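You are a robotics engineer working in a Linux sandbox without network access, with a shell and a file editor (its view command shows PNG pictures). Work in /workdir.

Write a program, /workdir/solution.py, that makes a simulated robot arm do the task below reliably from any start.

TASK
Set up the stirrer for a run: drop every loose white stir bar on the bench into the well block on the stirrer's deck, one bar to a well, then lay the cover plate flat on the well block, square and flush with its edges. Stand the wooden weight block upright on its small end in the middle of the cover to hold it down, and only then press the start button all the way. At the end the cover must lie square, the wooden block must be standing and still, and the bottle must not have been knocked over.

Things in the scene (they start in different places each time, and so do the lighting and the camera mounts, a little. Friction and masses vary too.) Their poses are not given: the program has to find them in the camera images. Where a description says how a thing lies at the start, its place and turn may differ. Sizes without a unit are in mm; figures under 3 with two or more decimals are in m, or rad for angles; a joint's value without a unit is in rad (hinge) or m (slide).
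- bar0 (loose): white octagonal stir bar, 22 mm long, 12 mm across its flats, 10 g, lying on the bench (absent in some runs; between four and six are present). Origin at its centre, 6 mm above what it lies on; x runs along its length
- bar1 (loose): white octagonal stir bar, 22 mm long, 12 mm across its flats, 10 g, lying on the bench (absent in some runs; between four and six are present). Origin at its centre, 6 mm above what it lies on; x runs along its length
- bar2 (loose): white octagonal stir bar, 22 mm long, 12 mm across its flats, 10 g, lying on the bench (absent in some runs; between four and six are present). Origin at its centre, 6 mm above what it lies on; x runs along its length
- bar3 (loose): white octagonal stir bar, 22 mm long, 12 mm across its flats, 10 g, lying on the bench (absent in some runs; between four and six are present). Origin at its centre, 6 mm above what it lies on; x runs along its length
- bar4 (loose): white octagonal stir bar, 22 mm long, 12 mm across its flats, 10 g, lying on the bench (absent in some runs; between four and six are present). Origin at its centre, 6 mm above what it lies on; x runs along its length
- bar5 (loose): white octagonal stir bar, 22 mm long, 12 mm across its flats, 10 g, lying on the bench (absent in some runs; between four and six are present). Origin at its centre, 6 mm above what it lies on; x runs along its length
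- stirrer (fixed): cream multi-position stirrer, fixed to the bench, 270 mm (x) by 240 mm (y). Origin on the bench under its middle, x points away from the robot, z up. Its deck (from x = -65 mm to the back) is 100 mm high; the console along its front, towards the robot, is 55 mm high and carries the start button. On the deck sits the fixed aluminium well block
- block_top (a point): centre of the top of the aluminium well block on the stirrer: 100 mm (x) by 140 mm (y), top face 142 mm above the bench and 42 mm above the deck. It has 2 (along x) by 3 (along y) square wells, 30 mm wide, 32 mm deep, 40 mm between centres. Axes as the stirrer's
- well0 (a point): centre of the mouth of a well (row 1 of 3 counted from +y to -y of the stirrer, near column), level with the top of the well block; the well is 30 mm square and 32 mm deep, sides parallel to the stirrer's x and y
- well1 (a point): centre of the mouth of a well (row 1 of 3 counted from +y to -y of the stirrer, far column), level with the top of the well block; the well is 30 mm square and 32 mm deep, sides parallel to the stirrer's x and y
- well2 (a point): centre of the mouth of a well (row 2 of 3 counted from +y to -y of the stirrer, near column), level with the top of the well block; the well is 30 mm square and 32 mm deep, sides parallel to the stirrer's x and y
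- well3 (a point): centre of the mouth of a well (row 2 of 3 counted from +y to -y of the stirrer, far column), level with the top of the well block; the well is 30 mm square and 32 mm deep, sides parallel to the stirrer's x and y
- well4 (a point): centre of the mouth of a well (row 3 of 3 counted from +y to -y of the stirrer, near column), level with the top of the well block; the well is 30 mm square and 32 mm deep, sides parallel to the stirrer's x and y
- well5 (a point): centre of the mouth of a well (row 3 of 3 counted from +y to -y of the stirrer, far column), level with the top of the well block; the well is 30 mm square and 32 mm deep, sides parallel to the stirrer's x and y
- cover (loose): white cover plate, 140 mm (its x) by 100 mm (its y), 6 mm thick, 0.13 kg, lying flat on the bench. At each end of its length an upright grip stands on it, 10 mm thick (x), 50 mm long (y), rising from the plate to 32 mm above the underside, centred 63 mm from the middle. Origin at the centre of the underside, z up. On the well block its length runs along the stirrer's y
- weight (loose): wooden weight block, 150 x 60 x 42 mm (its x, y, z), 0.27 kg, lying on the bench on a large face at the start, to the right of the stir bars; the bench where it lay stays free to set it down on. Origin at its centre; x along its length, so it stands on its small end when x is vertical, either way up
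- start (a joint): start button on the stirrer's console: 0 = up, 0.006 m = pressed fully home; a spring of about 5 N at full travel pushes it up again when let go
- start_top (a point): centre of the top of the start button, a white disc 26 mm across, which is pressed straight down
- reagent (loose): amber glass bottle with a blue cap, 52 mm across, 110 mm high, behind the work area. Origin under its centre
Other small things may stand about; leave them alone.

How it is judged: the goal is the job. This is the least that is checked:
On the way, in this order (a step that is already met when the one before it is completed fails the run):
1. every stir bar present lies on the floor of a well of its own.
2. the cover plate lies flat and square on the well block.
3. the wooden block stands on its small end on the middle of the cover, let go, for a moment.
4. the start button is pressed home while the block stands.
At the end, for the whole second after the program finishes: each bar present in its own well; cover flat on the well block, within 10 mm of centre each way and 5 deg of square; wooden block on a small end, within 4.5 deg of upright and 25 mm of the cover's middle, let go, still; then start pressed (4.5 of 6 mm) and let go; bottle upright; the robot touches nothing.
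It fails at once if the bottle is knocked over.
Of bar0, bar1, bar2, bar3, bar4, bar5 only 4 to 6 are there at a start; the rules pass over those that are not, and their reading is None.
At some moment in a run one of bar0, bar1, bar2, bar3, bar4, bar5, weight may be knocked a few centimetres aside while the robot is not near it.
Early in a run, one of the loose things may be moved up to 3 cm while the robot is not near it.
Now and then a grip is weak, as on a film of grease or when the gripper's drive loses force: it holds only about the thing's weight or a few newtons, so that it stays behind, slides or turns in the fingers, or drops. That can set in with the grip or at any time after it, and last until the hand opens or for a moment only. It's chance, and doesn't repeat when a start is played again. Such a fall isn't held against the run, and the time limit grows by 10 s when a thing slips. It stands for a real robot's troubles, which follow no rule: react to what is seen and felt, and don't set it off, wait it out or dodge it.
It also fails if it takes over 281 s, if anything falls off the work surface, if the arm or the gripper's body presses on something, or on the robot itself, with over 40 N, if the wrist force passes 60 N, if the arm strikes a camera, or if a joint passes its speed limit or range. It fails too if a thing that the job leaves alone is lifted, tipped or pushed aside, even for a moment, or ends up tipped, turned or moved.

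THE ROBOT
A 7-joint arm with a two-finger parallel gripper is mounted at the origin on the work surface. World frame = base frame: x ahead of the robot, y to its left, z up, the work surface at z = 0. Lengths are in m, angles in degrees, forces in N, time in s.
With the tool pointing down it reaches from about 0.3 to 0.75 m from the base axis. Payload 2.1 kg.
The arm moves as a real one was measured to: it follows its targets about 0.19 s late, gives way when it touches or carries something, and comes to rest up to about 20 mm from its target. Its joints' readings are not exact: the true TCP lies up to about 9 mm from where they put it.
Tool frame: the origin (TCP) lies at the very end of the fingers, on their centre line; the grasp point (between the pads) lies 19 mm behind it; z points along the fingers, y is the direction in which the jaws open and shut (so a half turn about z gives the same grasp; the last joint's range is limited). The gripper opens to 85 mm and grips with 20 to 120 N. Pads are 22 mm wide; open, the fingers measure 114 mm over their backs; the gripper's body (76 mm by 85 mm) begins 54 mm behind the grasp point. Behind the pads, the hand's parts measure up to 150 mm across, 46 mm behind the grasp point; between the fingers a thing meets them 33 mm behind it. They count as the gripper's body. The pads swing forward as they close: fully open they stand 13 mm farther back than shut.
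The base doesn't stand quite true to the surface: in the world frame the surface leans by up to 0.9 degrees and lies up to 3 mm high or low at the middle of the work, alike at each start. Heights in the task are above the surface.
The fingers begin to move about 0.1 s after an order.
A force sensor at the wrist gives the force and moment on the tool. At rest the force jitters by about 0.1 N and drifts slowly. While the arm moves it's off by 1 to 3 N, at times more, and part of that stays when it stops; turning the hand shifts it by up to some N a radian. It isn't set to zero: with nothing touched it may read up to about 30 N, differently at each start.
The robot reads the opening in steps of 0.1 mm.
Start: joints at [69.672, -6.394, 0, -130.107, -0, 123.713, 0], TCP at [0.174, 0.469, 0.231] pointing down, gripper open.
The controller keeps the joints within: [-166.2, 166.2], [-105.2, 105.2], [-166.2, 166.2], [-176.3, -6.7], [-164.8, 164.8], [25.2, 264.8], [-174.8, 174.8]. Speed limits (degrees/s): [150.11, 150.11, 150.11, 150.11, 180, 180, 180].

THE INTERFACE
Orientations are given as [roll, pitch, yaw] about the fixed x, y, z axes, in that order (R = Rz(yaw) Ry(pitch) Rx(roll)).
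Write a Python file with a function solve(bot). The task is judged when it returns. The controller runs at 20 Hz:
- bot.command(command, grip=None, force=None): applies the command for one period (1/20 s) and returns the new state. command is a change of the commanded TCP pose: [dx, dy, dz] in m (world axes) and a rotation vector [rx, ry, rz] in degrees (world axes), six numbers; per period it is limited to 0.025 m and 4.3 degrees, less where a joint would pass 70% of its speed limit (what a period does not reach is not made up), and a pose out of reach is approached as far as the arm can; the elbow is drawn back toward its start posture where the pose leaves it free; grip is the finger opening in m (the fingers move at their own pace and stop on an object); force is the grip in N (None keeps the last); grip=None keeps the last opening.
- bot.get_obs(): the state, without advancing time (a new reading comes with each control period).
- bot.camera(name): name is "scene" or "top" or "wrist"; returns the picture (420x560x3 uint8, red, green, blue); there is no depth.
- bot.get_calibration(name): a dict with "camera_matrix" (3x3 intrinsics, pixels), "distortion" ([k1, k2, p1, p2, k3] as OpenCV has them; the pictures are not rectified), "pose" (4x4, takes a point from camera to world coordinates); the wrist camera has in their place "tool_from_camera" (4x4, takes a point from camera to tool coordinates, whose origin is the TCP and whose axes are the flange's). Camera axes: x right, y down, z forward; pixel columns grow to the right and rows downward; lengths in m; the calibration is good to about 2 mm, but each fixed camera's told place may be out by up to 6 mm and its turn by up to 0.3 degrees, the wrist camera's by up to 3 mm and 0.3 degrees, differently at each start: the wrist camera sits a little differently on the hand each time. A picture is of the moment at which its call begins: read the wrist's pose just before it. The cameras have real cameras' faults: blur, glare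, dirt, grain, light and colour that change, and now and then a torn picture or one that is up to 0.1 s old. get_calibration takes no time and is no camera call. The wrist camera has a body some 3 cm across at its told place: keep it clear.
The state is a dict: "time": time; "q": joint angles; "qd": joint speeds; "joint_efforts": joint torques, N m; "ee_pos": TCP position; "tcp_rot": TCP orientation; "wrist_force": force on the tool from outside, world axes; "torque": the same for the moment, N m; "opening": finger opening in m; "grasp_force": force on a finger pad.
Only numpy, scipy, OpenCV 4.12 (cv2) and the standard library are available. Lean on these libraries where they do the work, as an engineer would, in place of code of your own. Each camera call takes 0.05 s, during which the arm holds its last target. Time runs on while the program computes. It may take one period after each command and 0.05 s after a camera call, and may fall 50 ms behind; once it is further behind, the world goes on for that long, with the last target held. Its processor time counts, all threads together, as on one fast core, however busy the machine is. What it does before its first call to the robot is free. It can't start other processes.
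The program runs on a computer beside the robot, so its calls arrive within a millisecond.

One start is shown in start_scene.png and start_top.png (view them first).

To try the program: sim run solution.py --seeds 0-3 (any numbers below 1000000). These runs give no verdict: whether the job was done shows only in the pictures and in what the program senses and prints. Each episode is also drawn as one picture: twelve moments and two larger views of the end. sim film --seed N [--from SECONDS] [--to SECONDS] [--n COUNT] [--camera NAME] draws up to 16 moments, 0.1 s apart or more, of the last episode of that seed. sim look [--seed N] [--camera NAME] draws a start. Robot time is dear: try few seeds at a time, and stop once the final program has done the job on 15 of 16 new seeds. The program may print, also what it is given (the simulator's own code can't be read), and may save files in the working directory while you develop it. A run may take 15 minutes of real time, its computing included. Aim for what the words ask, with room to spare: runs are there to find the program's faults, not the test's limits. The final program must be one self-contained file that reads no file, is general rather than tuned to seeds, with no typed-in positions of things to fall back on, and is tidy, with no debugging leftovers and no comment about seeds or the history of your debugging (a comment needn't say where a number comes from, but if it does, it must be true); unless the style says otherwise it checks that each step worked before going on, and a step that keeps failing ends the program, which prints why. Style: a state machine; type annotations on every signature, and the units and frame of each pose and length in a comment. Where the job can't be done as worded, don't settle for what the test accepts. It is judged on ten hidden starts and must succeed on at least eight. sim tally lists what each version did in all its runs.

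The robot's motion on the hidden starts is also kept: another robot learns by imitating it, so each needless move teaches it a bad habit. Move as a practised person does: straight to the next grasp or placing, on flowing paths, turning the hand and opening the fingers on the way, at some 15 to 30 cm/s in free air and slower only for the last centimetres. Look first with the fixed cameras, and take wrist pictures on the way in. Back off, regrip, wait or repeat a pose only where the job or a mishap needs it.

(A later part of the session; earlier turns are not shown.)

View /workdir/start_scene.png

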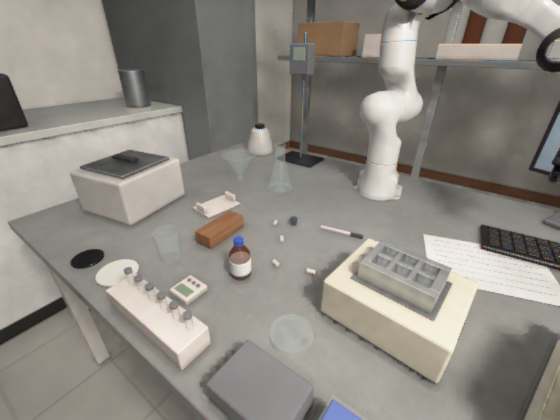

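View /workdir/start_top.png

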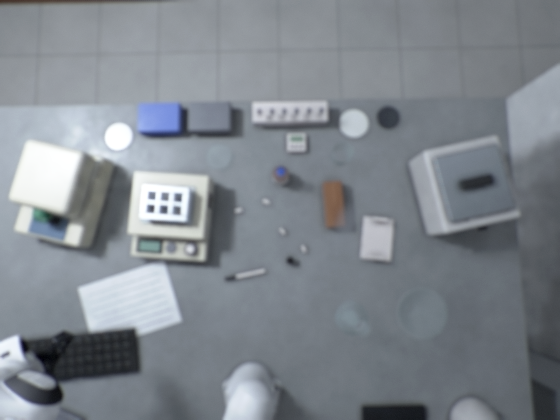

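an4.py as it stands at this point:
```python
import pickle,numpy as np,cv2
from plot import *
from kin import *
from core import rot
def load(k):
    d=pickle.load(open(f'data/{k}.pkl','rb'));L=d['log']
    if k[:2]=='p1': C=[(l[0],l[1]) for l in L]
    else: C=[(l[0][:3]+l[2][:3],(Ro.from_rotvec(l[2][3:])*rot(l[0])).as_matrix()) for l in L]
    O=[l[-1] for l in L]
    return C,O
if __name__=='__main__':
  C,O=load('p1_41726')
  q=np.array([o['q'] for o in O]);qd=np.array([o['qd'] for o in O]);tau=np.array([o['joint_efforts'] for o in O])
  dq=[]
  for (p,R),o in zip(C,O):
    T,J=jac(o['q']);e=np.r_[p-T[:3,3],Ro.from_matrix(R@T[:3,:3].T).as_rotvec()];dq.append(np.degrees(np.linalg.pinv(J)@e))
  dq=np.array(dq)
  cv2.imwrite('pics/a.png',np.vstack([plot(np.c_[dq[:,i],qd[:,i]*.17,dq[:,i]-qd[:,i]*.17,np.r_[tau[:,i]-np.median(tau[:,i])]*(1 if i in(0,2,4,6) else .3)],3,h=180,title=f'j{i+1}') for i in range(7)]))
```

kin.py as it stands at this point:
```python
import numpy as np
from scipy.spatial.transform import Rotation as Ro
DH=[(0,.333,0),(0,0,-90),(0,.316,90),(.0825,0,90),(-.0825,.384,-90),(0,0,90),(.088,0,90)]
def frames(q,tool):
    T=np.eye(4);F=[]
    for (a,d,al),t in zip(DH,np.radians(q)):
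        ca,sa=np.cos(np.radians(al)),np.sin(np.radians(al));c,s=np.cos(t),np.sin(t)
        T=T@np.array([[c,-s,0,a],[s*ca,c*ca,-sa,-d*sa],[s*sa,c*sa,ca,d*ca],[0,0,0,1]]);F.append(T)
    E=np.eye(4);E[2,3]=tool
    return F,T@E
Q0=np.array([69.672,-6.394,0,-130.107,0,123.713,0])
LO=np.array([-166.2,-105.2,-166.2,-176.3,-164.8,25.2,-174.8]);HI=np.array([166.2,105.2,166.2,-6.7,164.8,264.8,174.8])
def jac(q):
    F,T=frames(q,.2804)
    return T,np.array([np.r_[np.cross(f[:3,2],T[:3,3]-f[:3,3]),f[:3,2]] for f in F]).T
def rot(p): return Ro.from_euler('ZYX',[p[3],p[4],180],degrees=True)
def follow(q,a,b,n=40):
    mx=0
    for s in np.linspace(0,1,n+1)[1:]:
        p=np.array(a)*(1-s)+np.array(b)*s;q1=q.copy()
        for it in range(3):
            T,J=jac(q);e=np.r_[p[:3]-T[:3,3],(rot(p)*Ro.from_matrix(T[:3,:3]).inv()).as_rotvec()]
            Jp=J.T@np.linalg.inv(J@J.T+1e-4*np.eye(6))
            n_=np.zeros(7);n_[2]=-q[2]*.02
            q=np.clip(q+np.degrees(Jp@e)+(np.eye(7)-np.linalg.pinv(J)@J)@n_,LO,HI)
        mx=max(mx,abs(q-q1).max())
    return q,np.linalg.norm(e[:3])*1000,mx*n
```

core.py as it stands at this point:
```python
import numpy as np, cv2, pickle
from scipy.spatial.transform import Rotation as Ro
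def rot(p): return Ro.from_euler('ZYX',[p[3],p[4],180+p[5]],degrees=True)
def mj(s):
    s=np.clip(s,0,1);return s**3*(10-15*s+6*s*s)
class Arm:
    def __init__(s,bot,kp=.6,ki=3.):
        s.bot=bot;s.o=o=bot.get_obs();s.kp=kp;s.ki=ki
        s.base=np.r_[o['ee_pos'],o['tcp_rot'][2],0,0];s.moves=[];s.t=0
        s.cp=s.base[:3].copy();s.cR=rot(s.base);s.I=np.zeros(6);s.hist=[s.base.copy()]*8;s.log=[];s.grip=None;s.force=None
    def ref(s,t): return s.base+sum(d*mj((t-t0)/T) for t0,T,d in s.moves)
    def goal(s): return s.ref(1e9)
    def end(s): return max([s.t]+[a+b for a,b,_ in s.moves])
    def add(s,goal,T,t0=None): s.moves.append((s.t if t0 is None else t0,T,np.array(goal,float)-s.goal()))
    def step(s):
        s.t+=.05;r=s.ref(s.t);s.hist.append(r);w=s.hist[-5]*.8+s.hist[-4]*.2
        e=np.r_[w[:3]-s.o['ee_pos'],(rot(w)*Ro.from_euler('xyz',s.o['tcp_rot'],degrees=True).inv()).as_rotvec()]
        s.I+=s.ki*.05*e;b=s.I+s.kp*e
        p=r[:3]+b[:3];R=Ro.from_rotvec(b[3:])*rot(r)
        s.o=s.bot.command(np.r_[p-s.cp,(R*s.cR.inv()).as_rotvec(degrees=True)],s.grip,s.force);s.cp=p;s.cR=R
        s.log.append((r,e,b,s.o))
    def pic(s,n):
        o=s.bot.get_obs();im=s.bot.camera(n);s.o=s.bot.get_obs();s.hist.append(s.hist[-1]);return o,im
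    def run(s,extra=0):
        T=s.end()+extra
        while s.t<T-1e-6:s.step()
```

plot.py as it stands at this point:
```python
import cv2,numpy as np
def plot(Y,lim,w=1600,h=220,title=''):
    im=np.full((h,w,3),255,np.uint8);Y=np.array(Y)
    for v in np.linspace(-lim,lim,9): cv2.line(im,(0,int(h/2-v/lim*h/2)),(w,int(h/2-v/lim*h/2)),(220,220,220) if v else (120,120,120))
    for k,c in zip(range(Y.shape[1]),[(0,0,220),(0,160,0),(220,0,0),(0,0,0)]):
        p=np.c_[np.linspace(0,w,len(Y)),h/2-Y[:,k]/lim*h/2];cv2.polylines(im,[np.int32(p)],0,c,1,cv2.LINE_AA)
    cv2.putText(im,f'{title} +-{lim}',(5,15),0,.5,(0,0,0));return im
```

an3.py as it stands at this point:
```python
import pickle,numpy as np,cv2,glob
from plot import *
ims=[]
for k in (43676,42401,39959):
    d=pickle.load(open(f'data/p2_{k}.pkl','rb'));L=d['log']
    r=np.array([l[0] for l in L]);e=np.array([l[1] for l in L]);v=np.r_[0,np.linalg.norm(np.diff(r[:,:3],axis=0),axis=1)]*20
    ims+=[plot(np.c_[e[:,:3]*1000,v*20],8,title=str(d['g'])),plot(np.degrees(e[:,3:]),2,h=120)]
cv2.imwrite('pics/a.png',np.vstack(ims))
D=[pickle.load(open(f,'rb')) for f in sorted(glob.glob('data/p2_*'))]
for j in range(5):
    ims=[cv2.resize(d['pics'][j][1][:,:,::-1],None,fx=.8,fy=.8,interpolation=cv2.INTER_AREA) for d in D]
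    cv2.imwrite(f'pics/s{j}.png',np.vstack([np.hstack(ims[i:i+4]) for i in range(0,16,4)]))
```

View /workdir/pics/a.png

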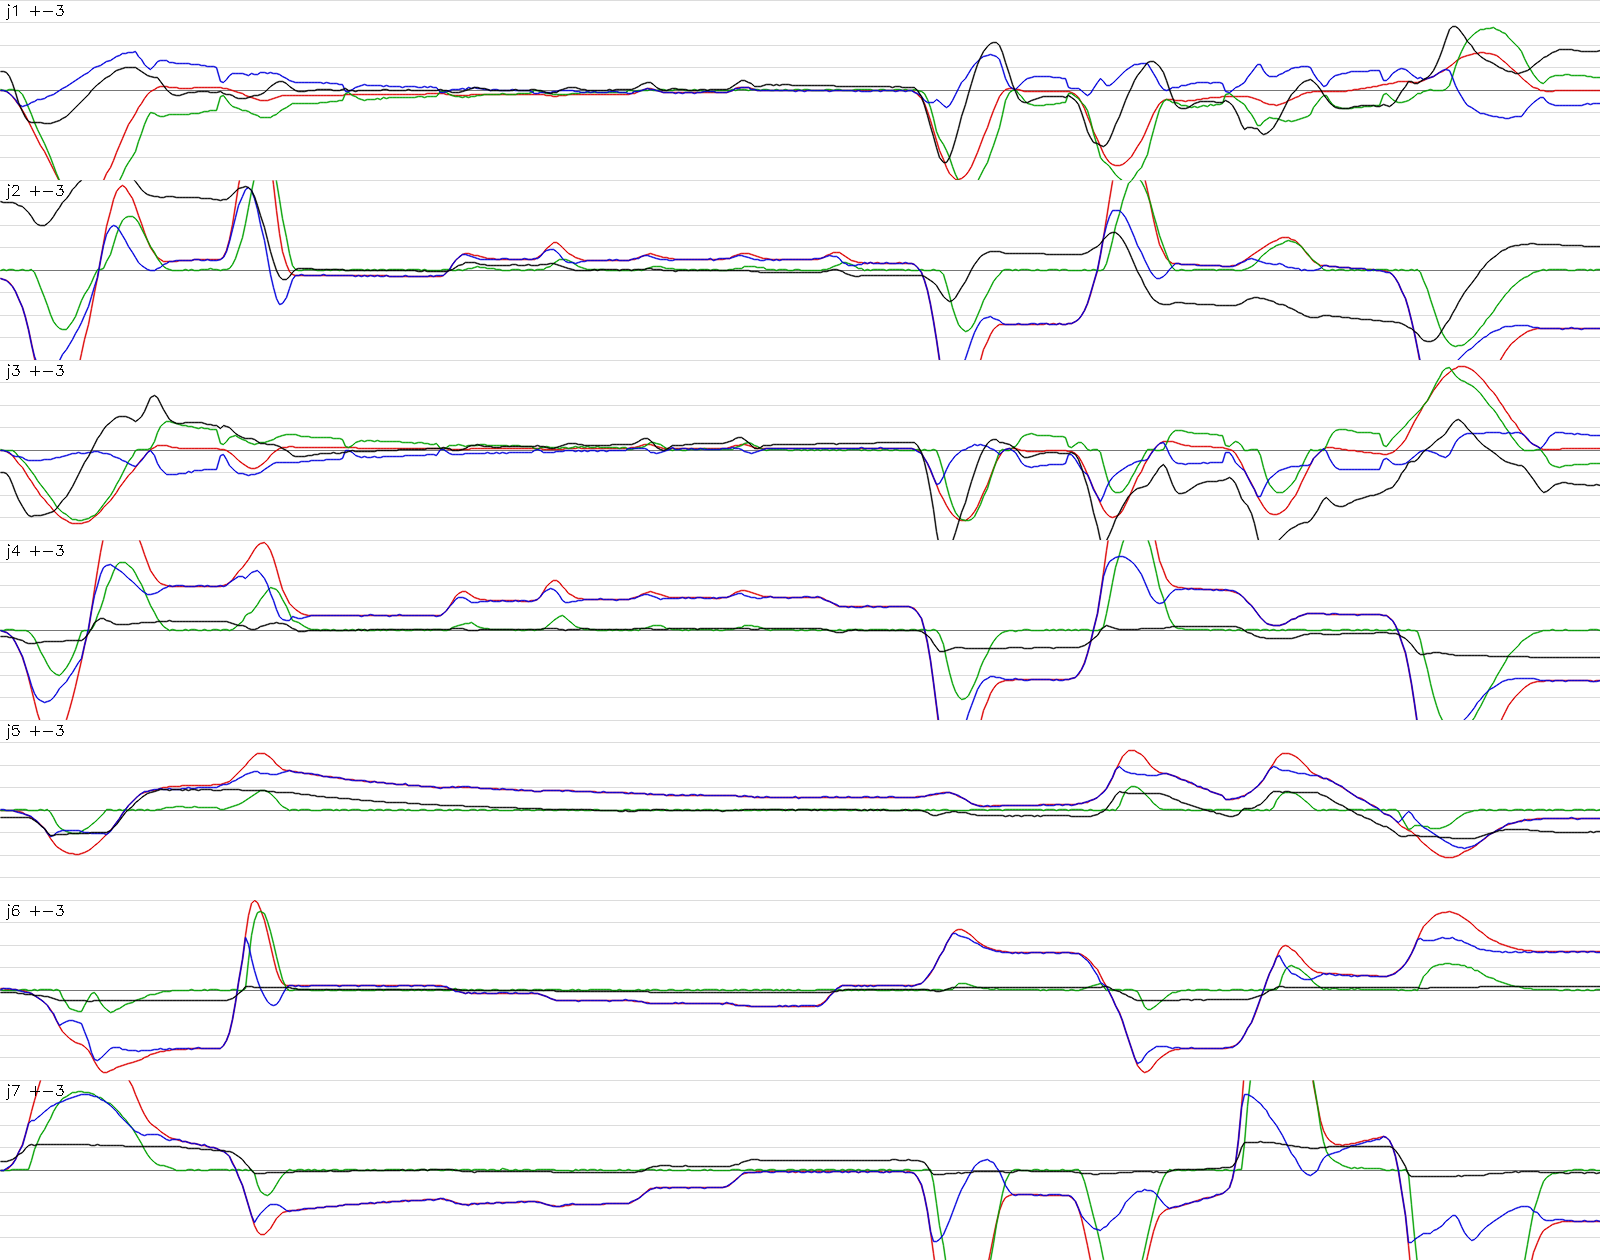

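```bash
cd /workdir; cat > an5.py <<'E'
from an4 import *
np.set_printoptions(suppress=True,linewidth=200,precision=3)
def geo(q,tool):
    F,T=frames(q,tool);Z=np.array([f[:3,2] for f in F]);Pp=np.array([f[:3,3] for f in F])
    J=np.r_[np.cross(Z,T[:3,3]-Pp).T,Z.T]
    G=[]
    for i in range(1,7):
        m=(np.arange(7)<=i)
        G.append(np.cross(Z,Pp[i]-Pp)[:,2]*m*9.81)
        for k in range(3):G.append(np.cross(Z,F[i][:3,k])[:,2]*m*9.81)
    return J,np.array(G).T
def ikd(q,p,R):
    q1=q.copy()
    for _ in range(3):
        T,J=jac(q1);e=np.r_[p-T[:3,3],Ro.from_matrix(R@T[:3,:3].T).as_rotvec()];q1=q1+np.degrees(np.linalg.pinv(J)@e)
    return np.radians(q1-q)
data=[]
for k in('p1_41726','p2_43676','p2_42401','p2_39959'):
    C,O=load(k)
    for i in range(2,len(O)-1):
        o=O[i]
        if o['time']-O[i-2]['time']>.11 or O[i+1]['time']-o['time']>.06: continue
        data.append((o['q'],np.radians(o['qd']),o['joint_efforts'],ikd(o['q'],*C[i]),ikd(o['q'],*C[i-1]),np.radians(O[i+1]['qd']-O[i-1]['qd'])/.1))
pickle.dump(data,open('data/id.pkl','wb'))
for tool in(.107,.2804):
 for w in (0,.25,.5,.75,1):
  A=[];b=[]
  for q,qd,tau,d0,d1,qdd in data:
    J,G=geo(q,tool);dq=d0*(1-w)+d1*w
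    n=np.linalg.svd(J)[2][-1];v=n*np.array([40,30,50,25,35,25,10]);v/=np.linalg.norm(v);Pj=np.eye(7)-np.outer(v,v)
    a=np.c_[np.diag(dq),J[:3].T@J[:3]@dq,J[3:].T@J[3:]@dq,-np.diag(qd),-J[:3].T@J[:3]@qd,-J[3:].T@J[3:]@qd,G]
    A.append(Pj@a);b.append(Pj@tau)
  A=np.vstack(A);b=np.concatenate(b);x=np.linalg.lstsq(A,b,rcond=1e-6)[0]
  print(tool,w,np.std((A@x-b).reshape(-1,7),0),x[:9].round(1),x[9:18].round(1))
E
python3 an5.py
```

```text
0.107 0 [0.376 0.317 0.294 0.324 0.191 0.294 0.287] [-10.4  29.5 -24.3  16.8  23.6  20.4  -2.9 243.2   8.8] [ 2.2  6.5  2.   3.9  3.   2.1 -1.2 27.   1.6]
0.107 0.25 [0.341 0.287 0.267 0.303 0.175 0.283 0.288] [ -2.7  30.9 -16.5  17.4  24.2  20.6  -3.6 262.1   9.9] [ 3.3  6.9  3.3  3.9  2.8  1.9 -1.2 27.5  1.7]
0.107 0.5 [0.298 0.257 0.236 0.286 0.16  0.274 0.29 ] [  7.7  32.3  -5.9  17.8  24.5  20.8  -4.3 284.2  11.1] [ 4.6  7.2  4.6  3.8  2.7  1.7 -1.3 28.1  1.8]
0.107 0.75 [0.249 0.228 0.199 0.274 0.148 0.268 0.294] [ 20.7  33.5   7.8  17.9  24.6  20.8  -5.1 309.8  12.4] [ 5.9  7.5  6.   3.7  2.4  1.5 -1.4 28.7  1.9]
0.107 1 [0.207 0.206 0.169 0.273 0.141 0.264 0.298] [ 35.4  34.5  23.8  17.6  24.3  20.8  -5.9 338.4  13.6] [ 7.   7.8  7.2  3.4  2.1  1.2 -1.4 29.2  1.9]
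0.2804 0 [0.4   0.34  0.312 0.397 0.222 0.287 0.291] [ 36.2  41.3  13.2  14.1  17.1  21.5  -1.6 166.5   5. ] [ 4.9  8.1  8.   2.7  1.7  2.5 -0.7 20.7  0.6]
0.2804 0.25 [0.37  0.311 0.289 0.382 0.219 0.28  0.292] [ 47.4  43.8  25.   14.7  17.4  22.   -2.  177.3   5.6] [ 6.1  8.5  9.6  2.7  1.6  2.3 -0.7 20.6  0.7]
0.2804 0.5 [0.336 0.282 0.261 0.37  0.219 0.276 0.294] [ 61.5  46.4  40.   15.2  17.5  22.3  -2.5 189.4   6.2] [ 7.5  8.9 11.3  2.7  1.5  2.1 -0.8 20.5  0.7]
0.2804 0.75 [0.3   0.256 0.233 0.362 0.221 0.276 0.296] [ 78.4  48.9  58.4  15.5  17.3  22.6  -3.  202.9   6.8] [ 8.8  9.2 13.1  2.7  1.3  1.8 -0.8 20.3  0.7]
0.2804 1 [0.276 0.236 0.213 0.358 0.226 0.281 0.298] [ 97.1  51.3  78.9  15.4  17.   22.8  -3.5 217.7   7.4] [ 9.9  9.5 14.5  2.5  1.1  1.6 -0.8 20.   0.7]
```

```bash
cd /workdir; cat > an6.py <<'E'
from an4 import *
np.set_printoptions(suppress=True,linewidth=200,precision=3)
exec(open('an5.py').read().split('data=[]')[0].split('precision=3)')[1])
data=[]
for k in('p1_41726','p2_43676','p2_42401','p2_39959'):
    C,O=load(k);t=np.array([o['time'] for o in O])
    for i in range(4,len(O)-1):
        o=O[i]
        if O[i+1]['time']-o['time']>.06 or t[i]-t[i-1]>.06: continue
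        ds=[ikd(o['q'],*C[np.searchsorted(t,t[i]-.05*j+.01)-1]) for j in range(4)]
        data.append((geo(o['q'],.107),np.radians(o['qd']),o['joint_efforts'],ds,np.radians(O[i+1]['qd']-O[i-1]['qd'])/.1))
Kq=np.array([40,30,50,25,35,25,10.]);Kd=np.array([4,6,5,5,3,2,1.])
for w in (.5,1,1.25,1.5,2):
  A=[];b=[]
  for (J,G),qd,tau,ds,qdd in data:
    j=int(w);dq=ds[j]*(1-w+j)+ds[j+1]*(w-j)
    n=np.linalg.svd(J)[2][-1];v=n*Kq;v/=np.linalg.norm(v);Pj=np.eye(7)-np.outer(v,v)
    a=np.c_[np.diag(dq),J[:3].T@J[:3]@dq,J[3:].T@J[3:]@dq,-np.diag(qd),-J[:3].T@J[:3]@qd,-J[3:].T@J[3:]@qd,G]
    A.append(Pj@a);b.append(Pj@tau)
  A=np.vstack(A);b=np.concatenate(b);x=np.linalg.lstsq(A,b,rcond=1e-6)[0]
  print(w,np.std((A@x-b).reshape(-1,7),0),x[:9].round(1),x[9:18].round(1))
# implied friction
ims=[]
for w in (1,):
  R=[];V=[];E=[]
  for (J,G),qd,tau,ds,qdd in data:
    K=np.diag(Kq)+J.T@np.diag([400]*3+[15]*3)@J;D=np.diag(Kd)+J.T@np.diag([37]*3+[2]*3)@J
    R.append(K@ds[1]-D@qd);V.append(qd);E.append(tau-G@x[18:])
  R=np.array(R);V=np.array(V);E=np.array(E)
  cv2.imwrite('pics/a.png',np.vstack([plot(np.c_[R[:900,i],V[:900,i]*5,E[:900,i]],3,h=180,title=f'j{i+1}') for i in range(7)]))
  for i in range(7):
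    m=(abs(V[:,i])>.01)&(abs(V[:,i])<.2)
    print(i+1,[np.percentile(Y[m&(V[:,i]*s>0),i],[25,50,75]) for Y in (R,E) for s in(1,-1)])
E
python3 an6.py
```

View /workdir/pics/a.png

```text
0.5 [0.345 0.262 0.27  0.288 0.172 0.278 0.292] [ 13.2  31.8   2.5  17.5  23.5  21.   -4.  287.6  10.4] [ 4.9  7.   5.7  3.8  2.5  1.8 -1.2 30.3  1.6]
1 [0.224 0.209 0.182 0.275 0.147 0.267 0.301] [ 40.2  34.2  30.5  17.5  23.9  20.8  -5.8 343.   13.3] [ 7.3  7.6  8.   3.4  2.1  1.2 -1.4 30.8  1.8]
1.25 [0.176 0.196 0.147 0.284 0.142 0.267 0.306] [ 54.   35.2  45.1  17.   23.6  20.7  -6.6 369.3  14.6] [ 8.   7.8  8.6  3.   1.7  0.9 -1.4 29.7  1.8]
1.5 [0.198 0.199 0.163 0.302 0.142 0.269 0.311] [ 63.   36.2  55.8  16.3  23.2  20.8  -7.1 393.7  15.4] [ 7.9  8.   8.4  2.7  1.3  0.6 -1.4 27.6  1.7]
2 [0.442 0.263 0.345 0.359 0.16  0.277 0.313] [ 38.4  39.4  39.4  14.7  23.4  22.2  -6.2 416.   13.8] [ 4.6  8.3  4.9  2.   0.5  0.1 -1.1 19.1  1.2]
1 [array([0.203, 0.323, 0.58 ]), array([-0.645,  0.045,  0.279]), array([0.585, 0.937, 1.287]), array([-1.033, -0.577, -0.334])]
2 [array([-0.909, -0.403,  0.432]), array([-3.034, -2.621, -2.174]), array([-1.027, -0.549, -0.077]), array([-3.162, -2.761, -2.4  ])]
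3 [array([-0.625, -0.1  ,  0.374]), array([-2.546, -1.377,  0.379]), array([0.341, 0.831, 1.041]), array([-1.284, -0.544, -0.048])]
4 [array([1.129, 1.593, 1.799]), array([-1.047, -0.736, -0.408]), array([1.294, 1.415, 1.774]), array([-0.694, -0.417, -0.25 ])]
5 [array([0.952, 1.067, 1.241]), array([-0.66 , -0.497, -0.28 ]), array([0.77 , 0.799, 0.854]), array([-0.665, -0.632, -0.585])]
6 [array([0.795, 0.837, 0.901]), array([-0.758, -0.715, -0.655]), array([0.878, 0.92 , 0.953]), array([-0.674, -0.63 , -0.594])]
7 [array([0.426, 0.526, 0.658]), array([-0.693, -0.405, -0.365]), array([0.432, 0.447, 0.5  ]), array([-0.467, -0.431, -0.41 ])]
```

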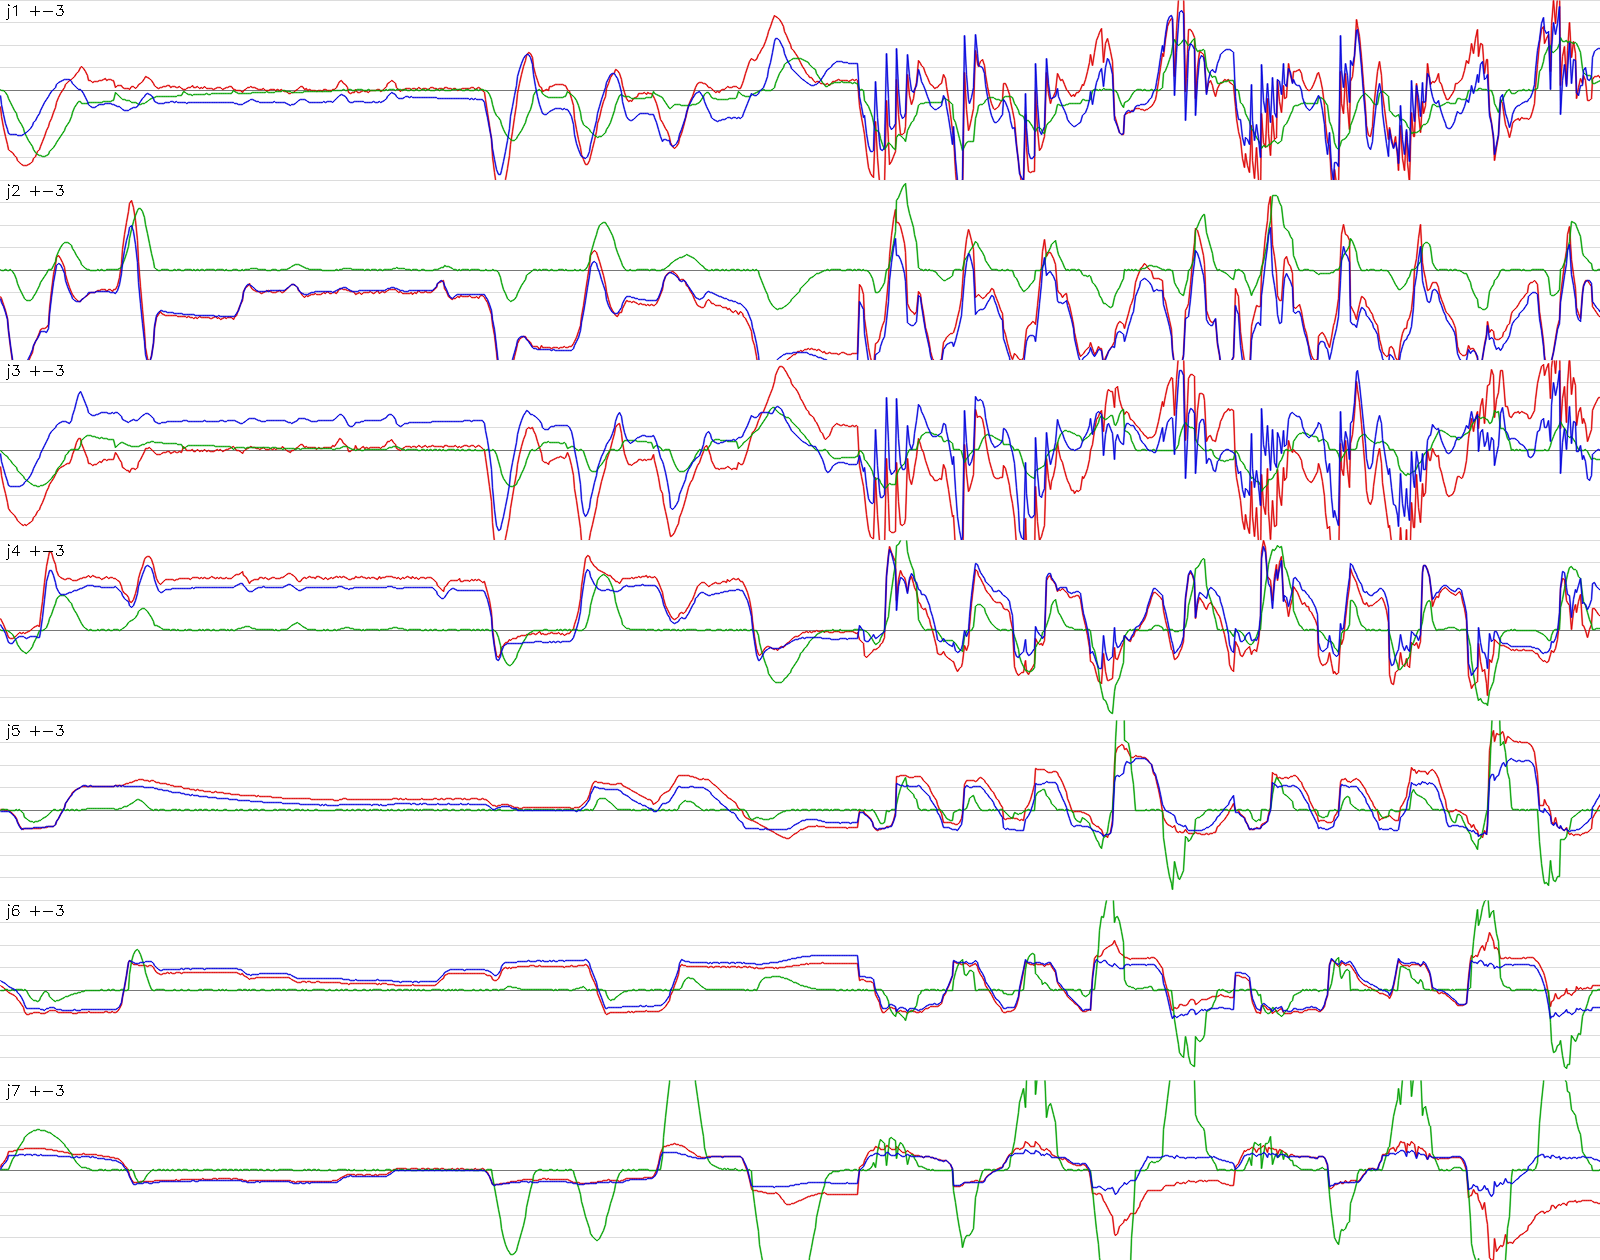

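```bash
cd /workdir; cat > surr.py <<'E'
"""My own rough stand-in for the arm, fitted to the logs, for tuning the tracking loop offline."""
from kin import *
Kq=np.array([40,30,50,25,35,25,10.]);Kd=np.array([4,6,5,5,3,2,1.])
MS=[4.97,.65,3.23,3.59,1.23,1.67,1.9];CM=[(0,0,-.05),(0,-.03,0),(.028,.039,-.067),(-.053,.104,.027),(-.012,.041,-.038),(.06,-.014,-.01),(0,0,.13)]
IN=[.01,.02,.03,.025,.03,.004,.006]
FR=np.array([.7,1.0,.7,.95,.72,.78,.44])
class Bot:
    def __init__(s,fs=1.,load=2.7):
        s.q=np.radians(Q0);s.qd=np.zeros(7);s.qc=Q0.copy();s.T=jac(Q0)[0];s.buf=[s.q.copy()]*12;s.t=0;s.fr=FR*fs;s.load=load
        for _ in range(10):s.adv()
    def adv(s,q0=None):
        F,T=frames(np.degrees(s.q),.107);Z=np.array([f[:3,2] for f in F]);P=np.array([f[:3,3] for f in F])
        J=np.r_[np.cross(Z,T[:3,3]-P).T,Z.T];M=np.eye(7)*.1
        for i in range(7):
            m=np.arange(7)<=i;Jv=np.cross(Z,P[i]+F[i][:3,:3]@CM[i]-P).T*m;Jw=Z.T*m;M+=MS[i]*Jv.T@Jv+IN[i]*Jw.T@Jw
        K=np.diag(Kq)+J.T@np.diag([400]*3+[15]*3)@J;D=np.diag(Kd)+J.T@np.diag([37]*3+[2]*3)@J
        h=.005;A=M+h*D
        for k in range(10):
            s.buf.append(np.radians(s.qc));qc=np.mean(s.buf[-12:-6],0)
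            b=M@s.qd+h*(K@(qc-s.q)-s.load*J[2]);v=s.qd.copy()
            for it in range(6):
                for i in range(7):
                    r=b[i]-A[i]@v+A[i,i]*v[i];v[i]=np.sign(r)*max(abs(r)-h*s.fr[i],0)/A[i,i]
            s.qd=v;s.q=s.q+h*v
        s.t+=.05
    def get_obs(s):
        q=np.degrees(s.q)+np.random.randn(7)*.002;T=jac(q)[0]
        return dict(time=s.t,q=q,qd=np.degrees(s.qd),ee_pos=T[:3,3],tcp_rot=Ro.from_matrix(T[:3,:3]).as_euler('xyz',degrees=True),wrist_force=np.zeros(3),opening=.03)
    def command(s,c,grip=None,force=None):
        s.T[:3,3]+=c[:3];s.T[:3,:3]=Ro.from_rotvec(c[3:],degrees=True).as_matrix()@s.T[:3,:3]
        for it in range(3):
            T,J=jac(s.qc);e=np.r_[s.T[:3,3]-T[:3,3],Ro.from_matrix(s.T[:3,:3]@T[:3,:3].T).as_rotvec()];Jp=np.linalg.pinv(J)
            n=np.zeros(7);n[2]=-s.qc[2]*.04*(it==0)
            s.qc=s.qc+np.degrees(Jp@e)+n-Jp@J@n
        s.adv();return s.get_obs()
    def camera(s,n): s.adv()
E
cat > an7.py <<'E'
from an4 import *
from surr import Bot
ims=[]
for k in('p1_41726','p2_42401'):
    C,O=load(k);b=Bot();t=O[0]['time']-.05;S=[]
    for (p,R),o in zip(C,O):
        while t<o['time']-.06: b.adv();t+=.05
        S.append(b.command(np.r_[p-b.T[:3,3],Ro.from_matrix(R@b.T[:3,:3].T).as_rotvec(degrees=True)])['ee_pos']);t+=.05
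    M=np.array([o['ee_pos'] for o in O]);P=np.array([c[0] for c in C]);S=np.array(S)
    ims+=[plot((M[3:]-P[:-3])*1000,16),plot((S[3:]-P[:-3])*1000,16),plot((S-M)*1000,16)]
cv2.imwrite('pics/a.png',np.vstack(ims))
E
python3 an7.py
```

View /workdir/pics/a.png

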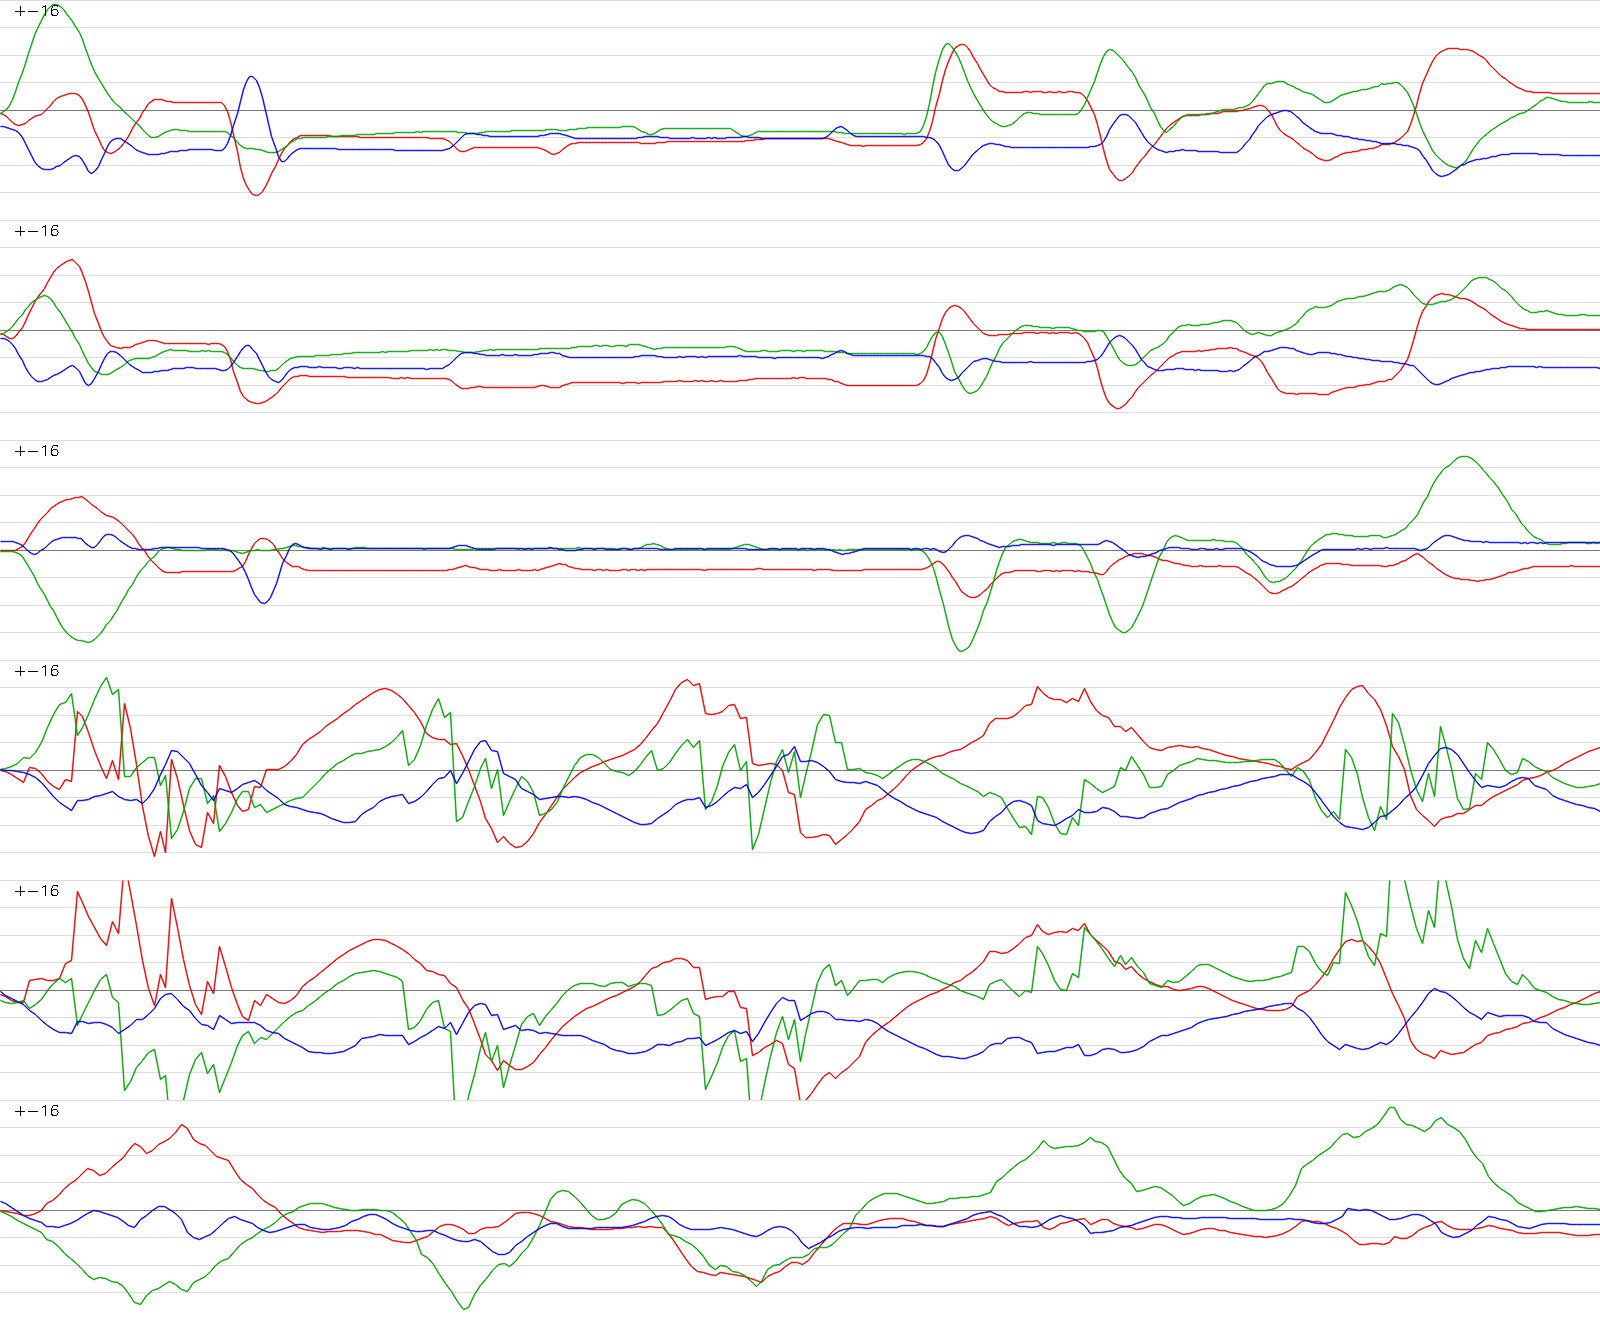

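```bash
cd /workdir; sed -i 's/\]\*12;s.t=0/]*30;s.t=0/; s/s.buf\[-12:-6\]/s.buf[-22:-12]/; s/s.load\*J\[2\])/s.load*J[2]+.3*(np.arange(7)==5)*.6)/' surr.py
cat > core.py <<'E'
import numpy as np, cv2, pickle
from scipy.spatial.transform import Rotation as Ro
from kin import frames
def rot(p): return Ro.from_euler('ZYX',[p[3],p[4],180+p[5]],degrees=True)
def mj(s):
    s=np.clip(s,0,1);return s**3*(10-15*s+6*s*s)
Kq=np.array([40,30,50,25,35,25,10.])
def diff(a,b): return np.r_[a[:3]-b[:3],(rot(a)*rot(b).inv()).as_rotvec()]
class Arm:
    def __init__(s,bot,kp=.3,ki=1.5,ff=.9,eps=.003,lam=1.,f13=.3,tv=.3,al=.6,wr=1.):
        s.bot=bot;s.o=o=bot.get_obs();s.kp=kp;s.ki=ki;s.eps=eps;s.lam=lam;s.tv=tv;s.al=al;s.wr=wr
        s.fr=ff*np.array([.7*f13,1.0,.7*f13,.95,.72,.78,.44])
        s.base=np.r_[o['ee_pos'],o['tcp_rot'][2],0,0];s.moves=[];s.t=0
        s.cp=s.base[:3]+[0,0,.0024];s.cR=rot(s.base);s.I=np.zeros(6);s.I[2]=.004;s.hist=[s.base.copy()]*8;s.log=[];s.grip=None;s.force=None;s.b=np.zeros(6)
    def ref(s,t): return s.base+sum(d*mj((t-t0)/T) for t0,T,d in s.moves)
    def goal(s): return s.ref(1e9)
    def end(s): return max([s.t]+[a+b for a,b,_ in s.moves])
    def add(s,goal,T,t0=None): s.moves.append((s.t if t0 is None else t0,T,np.array(goal,float)-s.goal()))
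    def step(s):
        s.t+=.05;r=s.ref(s.t);s.hist.append(r);w=s.hist[-6]*.8+s.hist[-5]*.2
        e=np.r_[w[:3]-s.o['ee_pos'],(rot(w)*Ro.from_euler('xyz',s.o['tcp_rot'],degrees=True).inv()).as_rotvec()]
        F,T=frames(s.o['q'],.107);Z=np.array([f[:3,2] for f in F]);P=np.array([f[:3,3] for f in F])
        Jf=np.r_[np.cross(Z,T[:3,3]-P).T,Z.T];J=np.r_[np.cross(Z,s.o['ee_pos']-P).T,Z.T]
        K=np.diag(Kq)+Jf.T@np.diag([400]*3+[15]*3)@Jf
        v=diff(s.ref(s.t+.025),s.ref(s.t-.025))*20
        want=np.linalg.pinv(J)@(v*s.tv+s.lam*e)
        b=J@np.linalg.solve(K,s.fr*np.tanh(want/s.eps))+s.kp*e
        s.b+=s.al*(b-s.b)
        sp=np.linalg.norm(diff(s.hist[-1],s.hist[-6])*[1,1,1,.2,.2,.2])*4
        s.I+=s.ki*.05*np.clip(e,-np.r_[[.004]*3,[.015]*3],np.r_[[.004]*3,[.015]*3])/(1+(sp/.06)**2)*np.r_[1,1,1,[s.wr]*3];b=s.I+s.b
        p=r[:3]+b[:3];R=Ro.from_rotvec(b[3:])*rot(r)
        s.o=s.bot.command(np.r_[p-s.cp,(R*s.cR.inv()).as_rotvec(degrees=True)],s.grip,s.force);s.cp=p;s.cR=R
        s.log.append((r,e,b,s.o))
    def pic(s,n):
        o=s.bot.get_obs();im=s.bot.camera(n);s.o=s.bot.get_obs();s.hist.append(s.hist[-1]);return o,im
    def run(s,extra=0):
        T=s.end()+extra
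        while s.t<T-1e-6:s.step()
E
cat > tune.py <<'E'
import os;os.environ['OMP_NUM_THREADS']='1';os.environ['OPENBLAS_NUM_THREADS']='1'
from core import *;from surr import Bot;from plot import *
from multiprocessing import Pool
def trial(kw,fs=1.):
    rs=np.random.RandomState(0);a=Arm(Bot(fs),**kw);E=[]
    a.add([.55,.15,.2,0,0,0],2.6);a.run()
    for k in range(4):
        g=np.r_[rs.uniform(.42,.7),rs.uniform(-.2,0),.17,rs.uniform(-80,80),0,0]
        a.add(g,1.5);g[2]=.02;a.add(g,1.2,a.t+.8);g[2]=0;a.add(g,.8,a.t+1.7);a.run(.25);E.append(a.o['ee_pos']-g[:3]);a.run(.3)
        g[2]=.17;a.add(g,1.1);g=np.r_[rs.uniform(.55,.62),rs.uniform(.12,.22),.17,rs.uniform(-10,10),0,0];a.add(g,1.6,a.t+.4)
        g[2]=.146;a.add(g,.8,a.end()-.4);a.run(.25);E.append(a.o['ee_pos']-g[:3]);a.run(.3);E.append(a.o['ee_pos']-g[:3])
    return a,np.array(E)*1000
def f(kw):
    out=[]
    for fs in(.85,1.15):
        a,E=trial(kw,fs);e=np.array([l[1] for l in a.log]);b=np.array([l[2] for l in a.log])
        out+=[np.sqrt((E**2).sum(1).mean()),abs(E).max(),np.sqrt((e[:,:3]**2).sum(1).mean())*1000,np.std(np.diff(b[:,:3],2,axis=0))*1000]
    return np.round(out,2)
if __name__=='__main__':
    K=[{}]+[{k:v} for k,vs in dict(kp=(0,.6),ki=(.7,3),ff=(0,.7,1.05),eps=(.0015,.006),f13=(0,.7),tv=(.1,.6),al=(.35,1)).items() for v in vs]
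    for k,r in zip(K,Pool(4).map(f,K)):print(k,r)
E
time python3 tune.py
```

```text
{} [1.18 1.79 4.24 0.63 1.58 1.95 4.18 0.63]
{'kp': 0} [1.37 1.92 5.11 0.66 1.8  2.35 5.01 0.65]
{'kp': 0.6} [1.41 2.02 3.71 0.63 1.45 1.78 3.7  0.61]
{'ki': 0.7} [1.22 2.05 4.29 0.64 1.57 2.48 4.26 0.63]
{'ki': 3} [1.34 1.64 4.21 0.63 1.57 1.59 4.15 0.58]
{'ff': 0} [2.57 3.52 5.95 0.06 3.37 4.24 7.17 0.07]
{'ff': 0.7} [1.39 1.63 4.2  0.49 1.77 2.19 4.46 0.43]
{'ff': 1.05} [1.26 1.92 4.41 0.74 1.37 1.72 4.14 0.74]
{'eps': 0.0015} [0.89 0.95 4.28 0.71 1.39 1.55 4.15 0.74]
{'eps': 0.006} [1.7  2.57 4.24 0.49 1.98 2.59 4.28 0.47]
{'f13': 0} [1.26 1.75 4.08 0.63 1.67 1.99 4.03 0.62]
{'f13': 0.7} [1.14 1.73 4.46 0.64 1.44 1.82 4.38 0.63]
{'tv': 0.1} [1.06 1.5  4.22 0.59 1.67 1.84 4.26 0.49]
{'tv': 0.6} [1.2  1.8  4.28 0.73 1.48 1.77 4.23 0.7 ]
{'al': 0.35} [1.42 1.85 4.43 0.37 1.73 1.87 4.39 0.35]
{'al': 1} [1.08 1.26 4.16 1.1  1.48 1.7  4.08 1.13]

real	0m15.229s
user	0m58.185s
sys	0m0.132s
```

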